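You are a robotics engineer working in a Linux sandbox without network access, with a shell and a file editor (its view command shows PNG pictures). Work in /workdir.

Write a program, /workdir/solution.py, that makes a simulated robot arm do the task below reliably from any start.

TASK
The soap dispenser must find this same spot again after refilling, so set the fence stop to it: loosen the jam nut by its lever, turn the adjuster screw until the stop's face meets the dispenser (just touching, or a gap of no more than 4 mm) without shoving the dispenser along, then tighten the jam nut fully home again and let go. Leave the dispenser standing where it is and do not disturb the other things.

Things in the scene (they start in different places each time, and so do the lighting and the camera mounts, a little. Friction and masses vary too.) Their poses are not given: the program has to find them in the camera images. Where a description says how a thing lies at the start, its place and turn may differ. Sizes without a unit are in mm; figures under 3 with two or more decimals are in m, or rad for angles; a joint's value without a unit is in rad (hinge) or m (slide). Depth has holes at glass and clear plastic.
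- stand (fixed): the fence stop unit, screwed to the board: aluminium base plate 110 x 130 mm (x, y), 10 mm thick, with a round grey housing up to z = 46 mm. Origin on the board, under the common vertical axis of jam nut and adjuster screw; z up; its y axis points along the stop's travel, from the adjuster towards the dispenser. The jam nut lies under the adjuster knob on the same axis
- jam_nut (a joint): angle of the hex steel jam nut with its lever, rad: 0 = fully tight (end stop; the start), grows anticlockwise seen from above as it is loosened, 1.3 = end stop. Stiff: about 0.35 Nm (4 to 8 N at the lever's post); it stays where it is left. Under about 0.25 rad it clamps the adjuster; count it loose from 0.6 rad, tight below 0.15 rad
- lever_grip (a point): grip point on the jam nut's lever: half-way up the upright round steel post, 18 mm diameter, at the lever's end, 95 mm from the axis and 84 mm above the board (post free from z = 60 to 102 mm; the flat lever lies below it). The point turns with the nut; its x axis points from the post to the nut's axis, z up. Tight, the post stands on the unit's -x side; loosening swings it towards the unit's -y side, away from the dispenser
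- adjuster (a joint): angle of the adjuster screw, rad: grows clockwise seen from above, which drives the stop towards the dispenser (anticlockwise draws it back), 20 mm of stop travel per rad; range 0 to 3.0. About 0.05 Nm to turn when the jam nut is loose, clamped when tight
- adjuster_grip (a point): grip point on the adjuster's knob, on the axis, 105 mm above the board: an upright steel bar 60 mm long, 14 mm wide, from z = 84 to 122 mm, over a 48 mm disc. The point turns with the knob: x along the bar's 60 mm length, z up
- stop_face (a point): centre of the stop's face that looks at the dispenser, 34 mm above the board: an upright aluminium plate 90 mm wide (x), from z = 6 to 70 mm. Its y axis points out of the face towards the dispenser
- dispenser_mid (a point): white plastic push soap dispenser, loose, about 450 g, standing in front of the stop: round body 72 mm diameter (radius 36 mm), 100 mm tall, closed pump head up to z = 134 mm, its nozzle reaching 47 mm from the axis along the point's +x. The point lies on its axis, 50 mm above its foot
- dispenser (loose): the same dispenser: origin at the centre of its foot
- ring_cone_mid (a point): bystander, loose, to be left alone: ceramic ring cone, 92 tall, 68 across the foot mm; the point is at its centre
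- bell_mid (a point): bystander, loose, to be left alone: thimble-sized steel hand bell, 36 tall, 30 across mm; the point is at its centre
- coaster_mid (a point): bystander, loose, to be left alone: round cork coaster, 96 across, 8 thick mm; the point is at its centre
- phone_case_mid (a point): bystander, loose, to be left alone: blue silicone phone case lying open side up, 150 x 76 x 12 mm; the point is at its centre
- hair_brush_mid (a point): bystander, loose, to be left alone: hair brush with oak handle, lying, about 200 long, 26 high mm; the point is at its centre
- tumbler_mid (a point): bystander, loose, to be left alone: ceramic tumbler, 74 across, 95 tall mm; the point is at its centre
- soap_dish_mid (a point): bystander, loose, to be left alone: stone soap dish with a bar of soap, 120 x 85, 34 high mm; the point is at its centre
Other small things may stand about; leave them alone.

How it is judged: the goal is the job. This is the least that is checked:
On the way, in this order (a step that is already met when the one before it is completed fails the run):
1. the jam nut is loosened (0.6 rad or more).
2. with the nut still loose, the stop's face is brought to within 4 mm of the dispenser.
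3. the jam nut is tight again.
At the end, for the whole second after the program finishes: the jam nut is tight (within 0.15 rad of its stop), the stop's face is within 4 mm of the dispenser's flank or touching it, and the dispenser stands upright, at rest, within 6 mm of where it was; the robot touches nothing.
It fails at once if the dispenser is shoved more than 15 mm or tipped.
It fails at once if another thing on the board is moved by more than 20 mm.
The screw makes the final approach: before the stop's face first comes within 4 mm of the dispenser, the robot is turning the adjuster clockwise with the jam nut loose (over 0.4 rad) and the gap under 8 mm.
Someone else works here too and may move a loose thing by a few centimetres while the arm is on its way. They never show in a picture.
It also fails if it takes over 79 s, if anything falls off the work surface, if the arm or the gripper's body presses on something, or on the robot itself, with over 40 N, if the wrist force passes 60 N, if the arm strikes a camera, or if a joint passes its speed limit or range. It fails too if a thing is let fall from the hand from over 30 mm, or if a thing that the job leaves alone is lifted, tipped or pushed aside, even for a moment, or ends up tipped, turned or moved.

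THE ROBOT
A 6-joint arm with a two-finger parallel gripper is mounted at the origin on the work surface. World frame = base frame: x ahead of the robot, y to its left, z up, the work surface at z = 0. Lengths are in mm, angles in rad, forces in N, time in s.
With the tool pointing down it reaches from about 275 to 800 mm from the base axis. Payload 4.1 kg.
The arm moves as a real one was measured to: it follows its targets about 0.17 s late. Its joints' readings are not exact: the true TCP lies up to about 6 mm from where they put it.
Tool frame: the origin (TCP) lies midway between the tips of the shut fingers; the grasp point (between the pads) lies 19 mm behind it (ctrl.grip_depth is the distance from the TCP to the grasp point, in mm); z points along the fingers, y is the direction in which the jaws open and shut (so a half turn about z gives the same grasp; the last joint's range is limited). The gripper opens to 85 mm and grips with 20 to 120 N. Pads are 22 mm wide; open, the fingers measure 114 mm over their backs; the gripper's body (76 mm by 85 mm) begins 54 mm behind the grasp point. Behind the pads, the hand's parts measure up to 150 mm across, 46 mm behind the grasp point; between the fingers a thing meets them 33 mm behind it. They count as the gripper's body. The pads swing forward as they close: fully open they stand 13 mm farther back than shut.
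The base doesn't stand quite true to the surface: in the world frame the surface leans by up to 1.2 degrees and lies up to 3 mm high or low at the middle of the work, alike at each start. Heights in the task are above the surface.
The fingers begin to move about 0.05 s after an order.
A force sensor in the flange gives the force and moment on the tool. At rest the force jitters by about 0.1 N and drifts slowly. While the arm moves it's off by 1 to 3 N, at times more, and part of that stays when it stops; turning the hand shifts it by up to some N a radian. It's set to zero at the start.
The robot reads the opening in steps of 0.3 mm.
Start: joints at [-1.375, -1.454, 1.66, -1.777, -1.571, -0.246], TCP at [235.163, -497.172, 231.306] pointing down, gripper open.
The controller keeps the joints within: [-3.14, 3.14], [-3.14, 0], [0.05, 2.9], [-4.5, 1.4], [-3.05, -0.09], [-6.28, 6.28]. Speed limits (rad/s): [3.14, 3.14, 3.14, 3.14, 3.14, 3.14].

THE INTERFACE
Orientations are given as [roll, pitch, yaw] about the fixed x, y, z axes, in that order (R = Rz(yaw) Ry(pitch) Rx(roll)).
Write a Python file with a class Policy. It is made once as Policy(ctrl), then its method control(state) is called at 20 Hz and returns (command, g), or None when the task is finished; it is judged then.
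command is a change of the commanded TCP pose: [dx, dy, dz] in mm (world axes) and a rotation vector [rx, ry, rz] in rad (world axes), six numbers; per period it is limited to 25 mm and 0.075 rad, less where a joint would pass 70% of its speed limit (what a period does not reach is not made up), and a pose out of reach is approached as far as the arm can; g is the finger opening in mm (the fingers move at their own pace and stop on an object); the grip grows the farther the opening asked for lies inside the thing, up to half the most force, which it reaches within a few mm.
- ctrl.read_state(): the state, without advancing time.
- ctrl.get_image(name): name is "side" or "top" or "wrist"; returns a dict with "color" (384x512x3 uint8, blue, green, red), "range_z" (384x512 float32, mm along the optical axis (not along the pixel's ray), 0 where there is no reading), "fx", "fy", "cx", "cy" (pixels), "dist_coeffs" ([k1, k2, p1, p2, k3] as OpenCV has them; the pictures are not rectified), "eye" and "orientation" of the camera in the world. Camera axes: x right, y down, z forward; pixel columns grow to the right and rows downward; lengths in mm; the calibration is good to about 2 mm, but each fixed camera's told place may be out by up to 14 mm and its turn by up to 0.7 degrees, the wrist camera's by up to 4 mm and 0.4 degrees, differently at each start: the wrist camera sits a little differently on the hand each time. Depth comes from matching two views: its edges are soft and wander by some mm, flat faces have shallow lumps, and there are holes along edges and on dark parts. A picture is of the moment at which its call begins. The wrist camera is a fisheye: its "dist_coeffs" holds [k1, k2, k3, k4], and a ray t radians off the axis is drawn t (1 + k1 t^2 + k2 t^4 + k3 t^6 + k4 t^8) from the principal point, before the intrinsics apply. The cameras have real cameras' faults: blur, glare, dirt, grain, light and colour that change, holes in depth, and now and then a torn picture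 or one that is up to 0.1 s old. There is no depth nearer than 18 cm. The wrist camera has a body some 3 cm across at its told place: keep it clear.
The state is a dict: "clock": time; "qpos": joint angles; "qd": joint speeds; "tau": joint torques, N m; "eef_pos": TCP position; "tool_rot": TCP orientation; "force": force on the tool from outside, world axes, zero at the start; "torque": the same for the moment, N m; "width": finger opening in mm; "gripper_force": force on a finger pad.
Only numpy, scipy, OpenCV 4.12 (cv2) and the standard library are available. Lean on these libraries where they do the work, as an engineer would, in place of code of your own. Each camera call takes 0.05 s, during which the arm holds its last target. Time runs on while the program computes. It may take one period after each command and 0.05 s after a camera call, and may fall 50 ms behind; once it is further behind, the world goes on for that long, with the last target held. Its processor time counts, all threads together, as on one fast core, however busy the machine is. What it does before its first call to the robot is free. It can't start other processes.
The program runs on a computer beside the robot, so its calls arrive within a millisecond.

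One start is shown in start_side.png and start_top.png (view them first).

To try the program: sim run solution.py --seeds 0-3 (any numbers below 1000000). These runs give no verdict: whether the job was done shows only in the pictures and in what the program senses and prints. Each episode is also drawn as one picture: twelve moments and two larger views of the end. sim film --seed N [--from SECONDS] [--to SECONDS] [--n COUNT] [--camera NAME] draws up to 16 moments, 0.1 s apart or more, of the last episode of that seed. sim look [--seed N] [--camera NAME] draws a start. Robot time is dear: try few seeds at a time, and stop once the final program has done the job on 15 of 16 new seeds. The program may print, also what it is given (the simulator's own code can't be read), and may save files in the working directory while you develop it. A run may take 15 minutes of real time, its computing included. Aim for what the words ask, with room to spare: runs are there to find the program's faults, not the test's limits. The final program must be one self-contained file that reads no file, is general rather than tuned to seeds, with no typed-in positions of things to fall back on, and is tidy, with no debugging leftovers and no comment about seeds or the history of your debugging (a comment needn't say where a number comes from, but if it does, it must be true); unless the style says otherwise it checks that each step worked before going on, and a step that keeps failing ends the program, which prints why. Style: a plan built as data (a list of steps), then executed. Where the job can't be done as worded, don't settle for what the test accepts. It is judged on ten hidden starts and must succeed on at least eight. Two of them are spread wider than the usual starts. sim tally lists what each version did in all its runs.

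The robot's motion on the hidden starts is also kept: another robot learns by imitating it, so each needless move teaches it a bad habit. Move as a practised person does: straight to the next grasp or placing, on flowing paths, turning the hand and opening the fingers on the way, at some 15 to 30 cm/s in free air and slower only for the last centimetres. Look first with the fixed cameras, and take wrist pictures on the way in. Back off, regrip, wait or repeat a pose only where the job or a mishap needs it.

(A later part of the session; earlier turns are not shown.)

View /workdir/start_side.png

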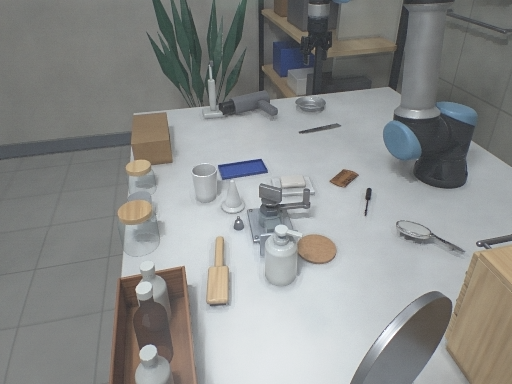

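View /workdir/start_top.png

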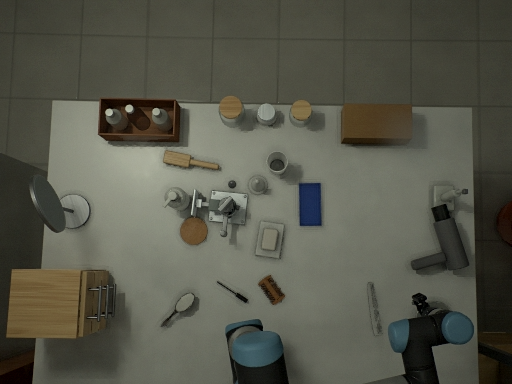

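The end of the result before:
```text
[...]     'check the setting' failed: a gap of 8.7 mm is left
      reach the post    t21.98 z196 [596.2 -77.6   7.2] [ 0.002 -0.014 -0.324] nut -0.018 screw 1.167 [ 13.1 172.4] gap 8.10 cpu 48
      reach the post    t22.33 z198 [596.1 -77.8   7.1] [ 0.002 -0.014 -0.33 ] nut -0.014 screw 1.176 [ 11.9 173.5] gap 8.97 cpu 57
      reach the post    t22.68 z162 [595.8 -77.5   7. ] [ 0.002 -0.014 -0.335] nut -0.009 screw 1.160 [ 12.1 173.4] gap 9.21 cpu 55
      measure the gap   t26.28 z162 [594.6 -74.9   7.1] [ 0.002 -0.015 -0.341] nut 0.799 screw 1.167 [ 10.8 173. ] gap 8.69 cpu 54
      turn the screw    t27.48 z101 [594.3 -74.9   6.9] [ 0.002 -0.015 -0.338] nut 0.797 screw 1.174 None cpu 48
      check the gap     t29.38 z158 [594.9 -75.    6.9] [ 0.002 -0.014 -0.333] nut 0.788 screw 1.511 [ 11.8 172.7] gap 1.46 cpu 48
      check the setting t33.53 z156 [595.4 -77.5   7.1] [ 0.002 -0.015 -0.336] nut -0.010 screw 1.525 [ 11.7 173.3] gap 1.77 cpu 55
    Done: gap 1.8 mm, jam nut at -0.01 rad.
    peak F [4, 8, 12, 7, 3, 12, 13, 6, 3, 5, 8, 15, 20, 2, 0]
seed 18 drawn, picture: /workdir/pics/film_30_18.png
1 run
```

```bash
cd /workdir; wc -l solution.py; grep -o "def [a-z_]*" solution.py | sort | uniq -d; sim run solution.py --seeds 1000-1007 | grep -v "printed:"
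```

```text
697 solution.py
def __init__
seed 1000: ran (17.28 s, 0.08 s of it while the program computed)
  peaks (forces smoothed over 0.04 s; joint_speed as a share of its limit): {'wrist_N': 15.52, 'joint_speed': 0.39}
    Done: gap 1.7 mm, jam nut at -0.01 rad.
seed 1001: ran (16.69 s, 0.09 s of it while the program computed)
  peaks (forces smoothed over 0.04 s; joint_speed as a share of its limit): {'wrist_N': 16.65, 'joint_speed': 0.39}
    Done: gap 1.9 mm, jam nut at 0.00 rad.
seed 1002: ran (16.97 s, 0.07 s of it while the program computed)
  peaks (forces smoothed over 0.04 s; joint_speed as a share of its limit): {'wrist_N': 18.56, 'joint_speed': 0.39}
    Done: gap 2.4 mm, jam nut at 0.00 rad.
seed 1003: ran (16.13 s, 0.08 s of it while the program computed)
  peaks (forces smoothed over 0.04 s; joint_speed as a share of its limit): {'wrist_N': 18.34, 'joint_speed': 0.37}
    Done: gap 1.6 mm, jam nut at -0.01 rad.
seed 1004: ran (17.27 s, 0.07 s of it while the program computed)
  peaks (forces smoothed over 0.04 s; joint_speed as a share of its limit): {'wrist_N': 18.6, 'joint_speed': 0.39}
    Done: gap 2.5 mm, jam nut at -0.00 rad.
seed 1005: ran (16.92 s, 0.07 s of it while the program computed)
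  peaks (forces smoothed over 0.04 s; joint_speed as a share of its limit): {'wrist_N': 16.62, 'joint_speed': 0.38}
    Done: gap 1.3 mm, jam nut at 0.00 rad.
seed 1006: ran (17.33 s, 0.08 s of it while the program computed)
  peaks (forces smoothed over 0.04 s; joint_speed as a share of its limit): {'wrist_N': 18.07, 'joint_speed': 0.4}
    Done: gap 2.3 mm, jam nut at -0.00 rad.
seed 1007: ran (17.58 s, 0.08 s of it while the program computed)
  peaks (forces smoothed over 0.04 s; joint_speed as a share of its limit): {'wrist_N': 15.72, 'joint_speed': 0.4}
    Done: gap 1.9 mm, jam nut at 0.00 rad.
seed 1000 drawn, picture: /workdir/pics/film_38_1000.png
seed 1001 drawn, picture: /workdir/pics/film_38_1001.png
seed 1002 drawn, picture: /workdir/pics/film_38_1002.png
seed 1003 drawn, picture: /workdir/pics/film_38_1003.png
seed 1004 drawn, picture: /workdir/pics/film_38_1004.png
seed 1005 drawn, picture: /workdir/pics/film_38_1005.png
seed 1006 drawn, picture: /workdir/pics/film_38_1006.png
seed 1007 drawn, picture: /workdir/pics/film_38_1007.png
8 run
```

```bash
cd /workdir; sim run solution.py --seeds 1008-1015 | grep -v "printed:\|drawn"; sim tally
python3 - <<'E'
import cv2,glob,numpy as np
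T=[]
for s in range(1000,1016):
    im=cv2.imread(sorted(glob.glob(f'pics/film_*_{s}.png'))[-1])[720:950,60:440]
    im=cv2.resize(im,(480,290),interpolation=cv2.INTER_CUBIC); cv2.putText(im,str(s),(5,20),0,.6,(0,0,255),2); T.append(im)
cv2.imwrite('a.png',np.vstack([np.hstack(T[i:i+4]) for i in range(0,16,4)]))
E
```

View /workdir/a.png

```text
seed 1008: ran (17.67 s, 0.07 s of it while the program computed)
  peaks (forces smoothed over 0.04 s; joint_speed as a share of its limit): {'wrist_N': 18.21, 'joint_speed': 0.39}
    Done: gap 1.6 mm, jam nut at 0.00 rad.
seed 1009: ran (18.17 s, 0.07 s of it while the program computed)
  peaks (forces smoothed over 0.04 s; joint_speed as a share of its limit): {'wrist_N': 17.34, 'joint_speed': 0.41}
    Done: gap 2.0 mm, jam nut at 0.01 rad.
seed 1010: ran (17.33 s, 0.08 s of it while the program computed)
  peaks (forces smoothed over 0.04 s; joint_speed as a share of its limit): {'wrist_N': 19.72, 'joint_speed': 0.39}
    Done: gap 1.4 mm, jam nut at -0.01 rad.
seed 1011: ran (16.98 s, 0.08 s of it while the program computed)
  peaks (forces smoothed over 0.04 s; joint_speed as a share of its limit): {'wrist_N': 18.88, 'joint_speed': 0.4}
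    Done: gap 2.1 mm, jam nut at 0.00 rad.
seed 1012: ran (16.18 s, 0.08 s of it while the program computed)
  peaks (forces smoothed over 0.04 s; joint_speed as a share of its limit): {'wrist_N': 19.31, 'joint_speed': 0.37}
    Done: gap 1.6 mm, jam nut at 0.00 rad.
seed 1013: ran (16.93 s, 0.08 s of it while the program computed)
  peaks (forces smoothed over 0.04 s; joint_speed as a share of its limit): {'wrist_N': 15.05, 'joint_speed': 0.4}
    Done: gap 1.7 mm, jam nut at -0.00 rad.
seed 1014: ran (16.72 s, 0.07 s of it while the program computed)
  peaks (forces smoothed over 0.04 s; joint_speed as a share of its limit): {'wrist_N': 17.85, 'joint_speed': 0.39}
    Done: gap 2.1 mm, jam nut at 0.00 rad.
seed 1015: ran (17.64 s, 0.09 s of it while the program computed)
  peaks (forces smoothed over 0.04 s; joint_speed as a share of its limit): {'wrist_N': 19.5, 'joint_speed': 0.42}
    Done: gap 1.5 mm, jam nut at 0.01 rad.
8 run
version 1, cap.py: 12 runs, on seeds 0-11; peak wrist force 0 N, highest fall 0 mm, largest shift of a thing to be left alone 0 mm
version 2, cap2.py: 3 runs, on seeds 0-2; peak wrist force 1 N, highest fall 0 mm, largest shift of a thing to be left alone 0 mm
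version 3, cap3.py: 2 runs, on seeds 6-7; peak wrist force 1 N, highest fall 0 mm, largest shift of a thing to be left alone 0 mm
version 4, dev.py: 2 runs, on seeds 0-1; peak wrist force 24 N, highest fall 0 mm, largest shift of a thing to be left alone 0 mm
version 5, dev.py: 2 runs, on seeds 0,9; peak wrist force 21 N, highest fall 0 mm, largest shift of a thing to be left alone 4 mm
version 6, dev.py: 8 runs, on seeds 10-17; peak wrist force 24 N, highest fall 0 mm, largest shift of a thing to be left alone 0 mm
version 7, dev.py: 1 runs, on seeds 18; peak wrist force 19 N, highest fall 0 mm, largest shift of a thing to be left alone 0 mm
version 8, solution.py as it stands: 16 runs, on seeds 1000-1015; peak wrist force 20 N, highest fall 0 mm, largest shift of a thing to be left alone 3 mm
```

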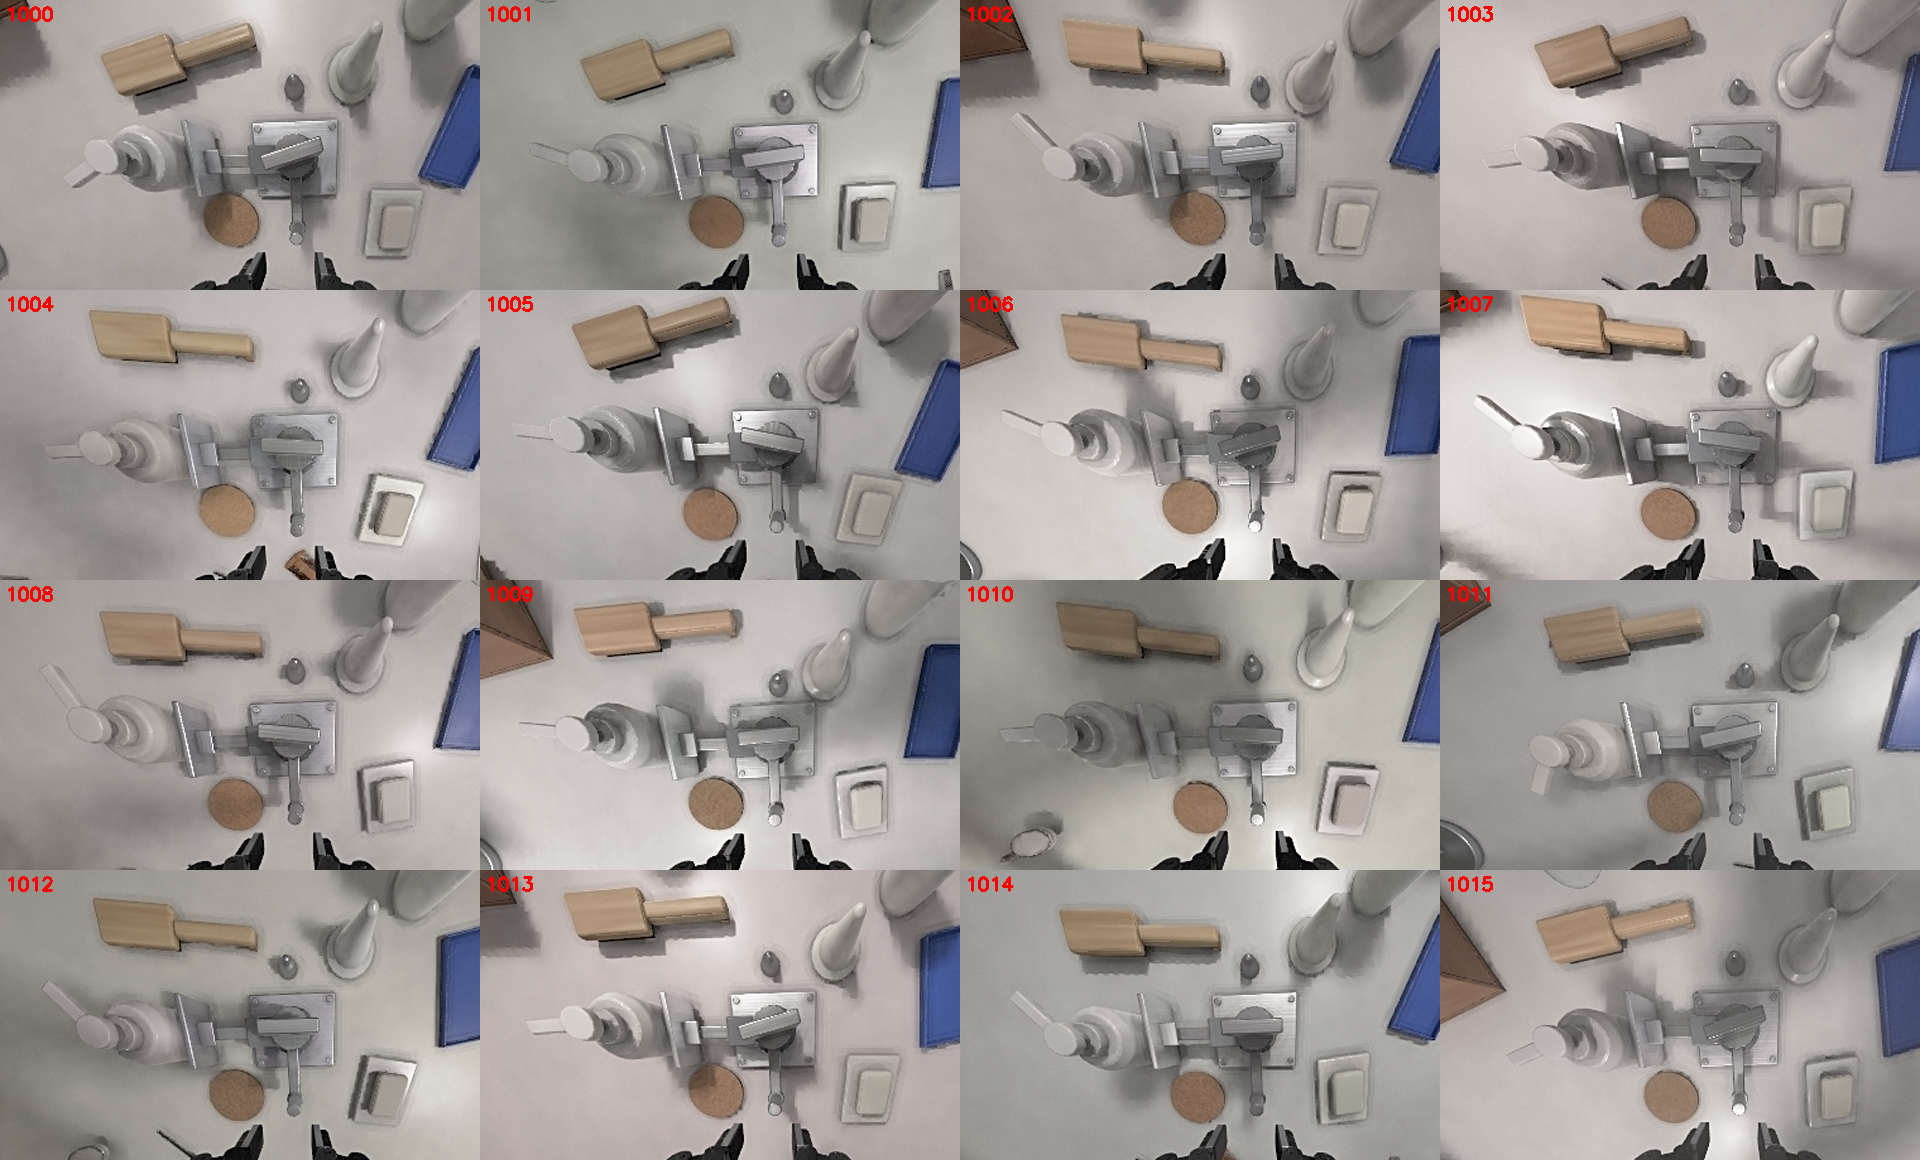

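```bash
cd /workdir; for s in $(seq 1000 1015); do sim film --seed $s --from 0 --to 16 --n 2 --camera side; done | tee films.log | head -4; ls -t pics | head -3; python3 -c "
import cv2,glob,os
f=max(glob.glob('pics/*'),key=os.path.getmtime); im=cv2.imread(f); print(im.shape); cv2.imwrite('a.png',im)"
```

View /workdir/a.png

```text
picture: /workdir/pics/part_0_1000.png
picture: /workdir/pics/part_1_1001.png
picture: /workdir/pics/part_2_1002.png
picture: /workdir/pics/part_3_1003.png
part_15_1015.png
part_14_1014.png
part_13_1013.png
(450, 1200, 3)
```

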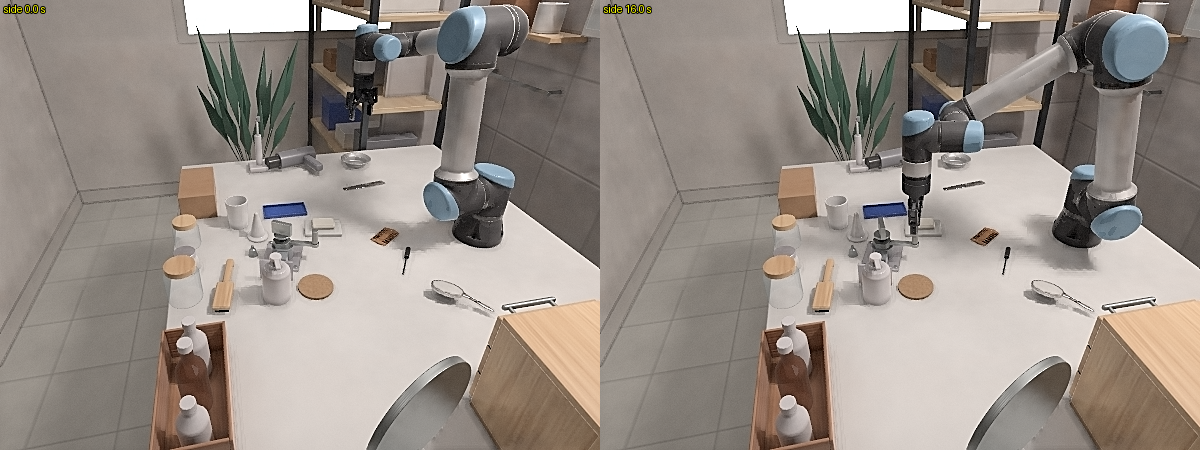

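```bash
cd /workdir; python3 - <<'E'
import cv2,numpy as np
T=[]
for i in range(16):
    im=cv2.imread(f'pics/part_{i}_{1000+i}.png'); a,b=im[:,:600],im[:,600:]
    d=np.clip(128+3*(b.astype(int)-a)+.3*(a.astype(int)-150),0,255).astype(np.uint8)[175:345,190:420]
    d=cv2.resize(d,(480,355),interpolation=cv2.INTER_CUBIC); cv2.putText(d,str(1000+i),(5,20),0,.6,(0,0,255),2); T.append(d)
cv2.imwrite('a.png',np.vstack([np.hstack(T[i:i+4]) for i in range(0,16,4)]))
E
```

View /workdir/a.png

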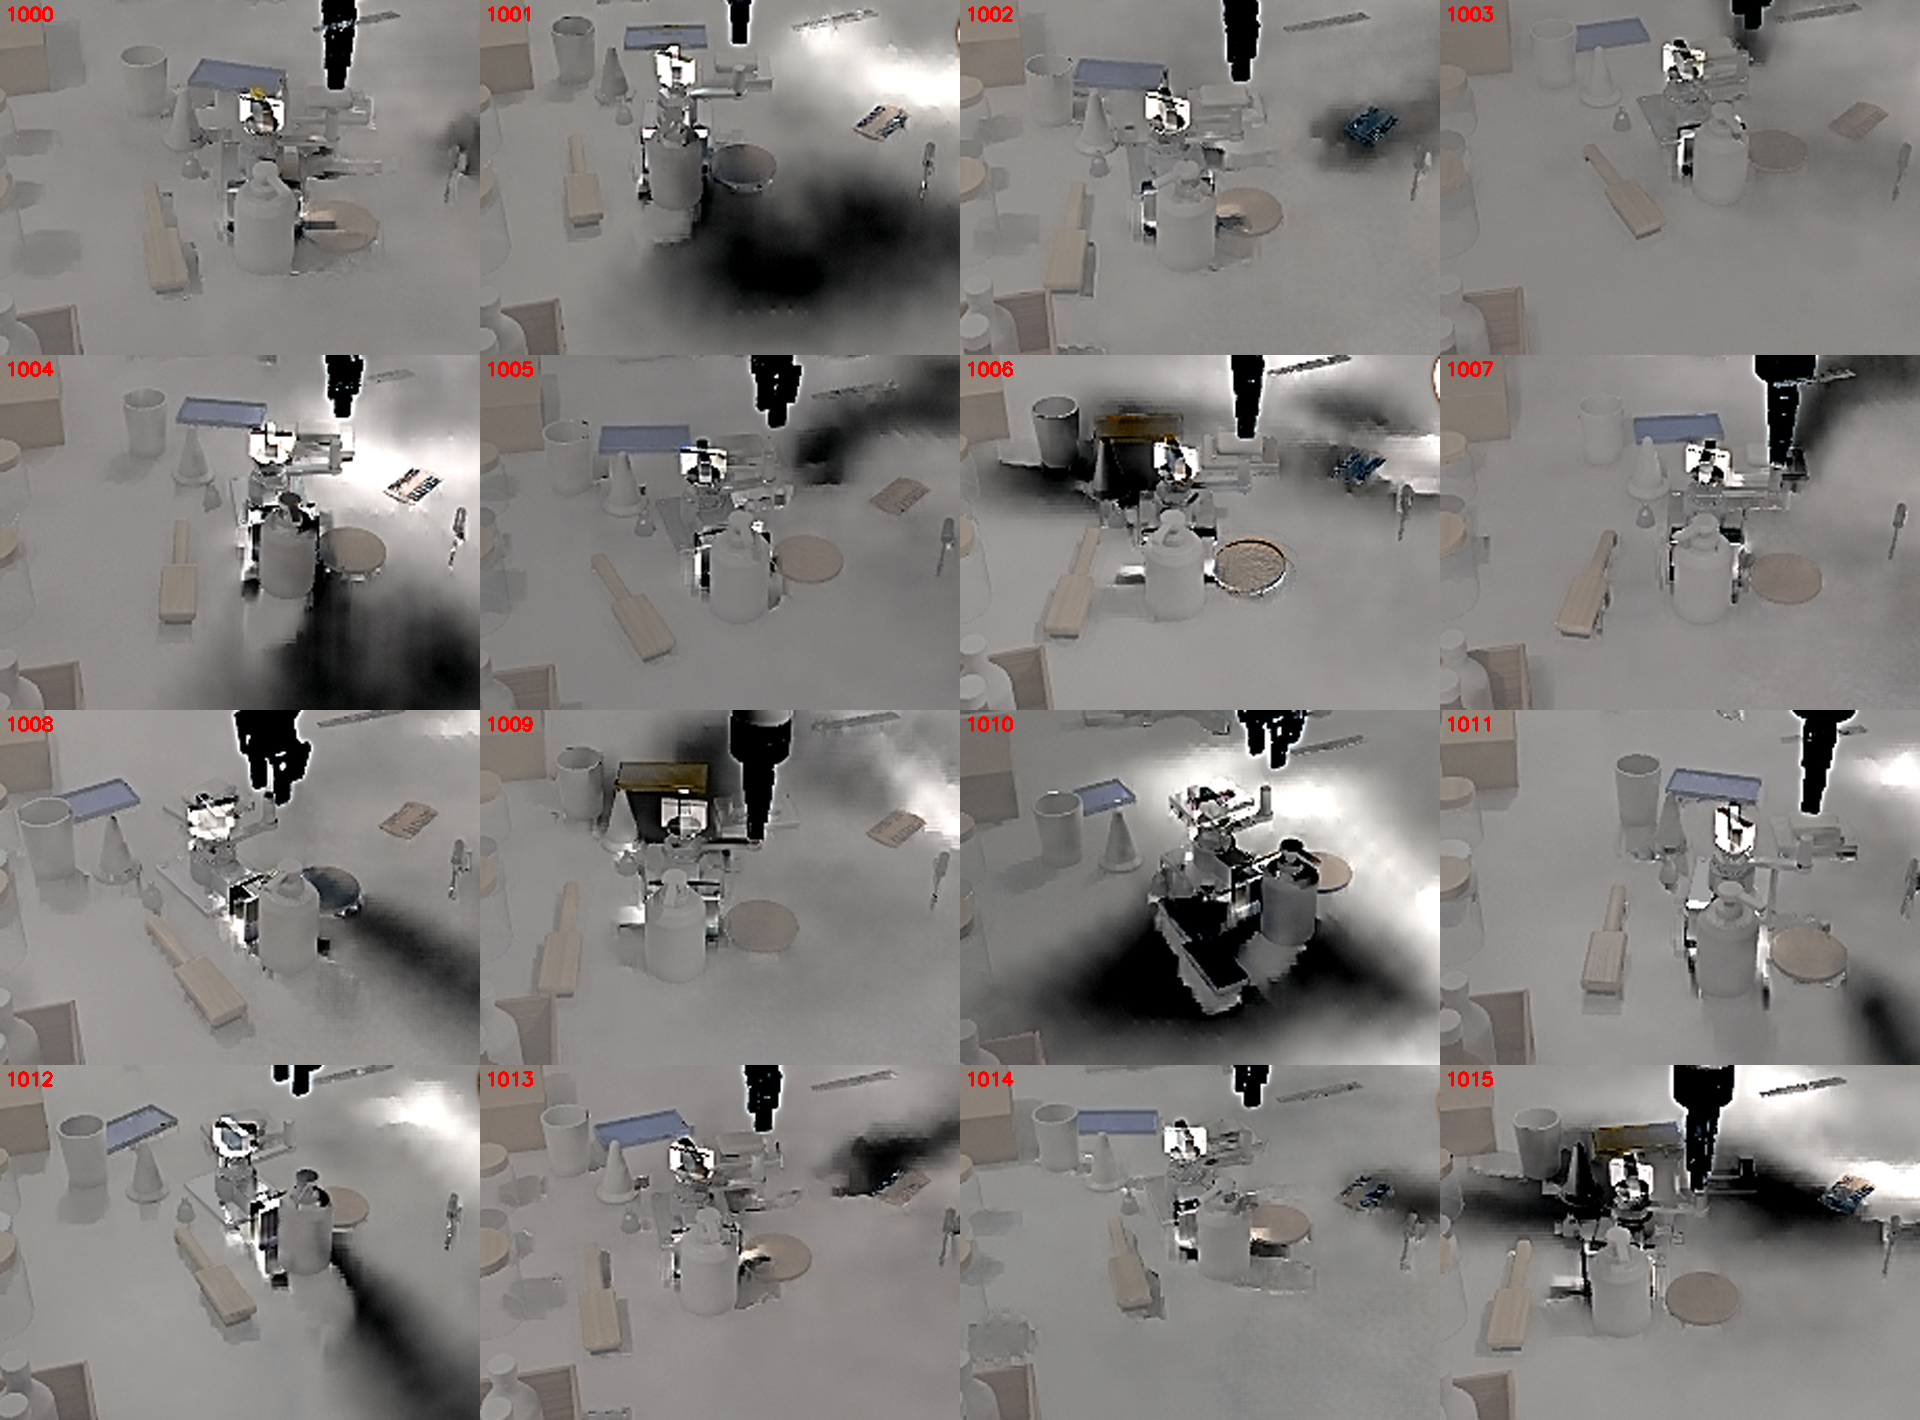

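```bash
cd /workdir; f=$(sim film --seed 1006 --from 8.8 --to 11 --n 4 --camera wrist | awk '{print $2}'); cp $f a.png
g=$(sim film --seed 1006 --from 0 --to 15 --n 16 --camera side | awk '{print $2}'); python3 - $g <<'E'
import cv2,sys,numpy as np
im=cv2.imread(sys.argv[1]).astype(float); h,w=im.shape[0]//4,im.shape[1]//4; k=w/600; print(im.shape)
for i in range(16):
    t=im[i//4*h:,i%4*w:][int(258*k):int(296*k),int(308*k):int(352*k)]; m=np.clip((t[...,2]-t[...,0])/(t[...,2]+1)-.12,0,.15)
    y,x=np.indices(m.shape); print(i,round((m*x).sum()/m.sum(),2),round((m*y).sum()/m.sum(),2))
E
```

View /workdir/a.png

```text
(900, 1200, 3)
0 9.41 9.05
1 9.41 9.05
2 9.41 9.05
3 9.43 9.05
4 9.43 9.05
5 9.43 9.05
6 9.44 9.05
7 9.44 9.05
8 9.43 9.05
9 9.44 8.98
10 9.76 9.08
11 9.7 8.79
12 9.7 8.79
13 9.7 8.79
14 9.7 8.79
15 9.7 8.79
```

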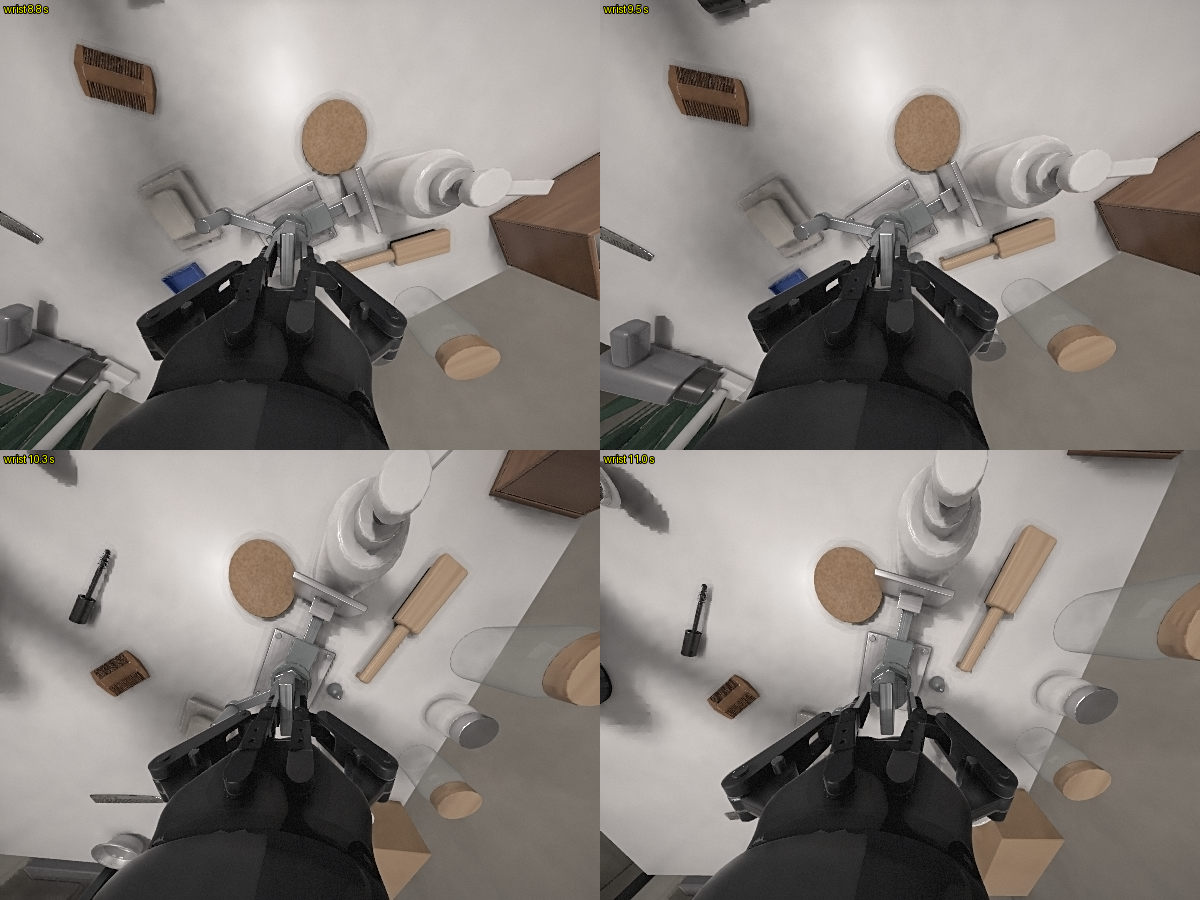

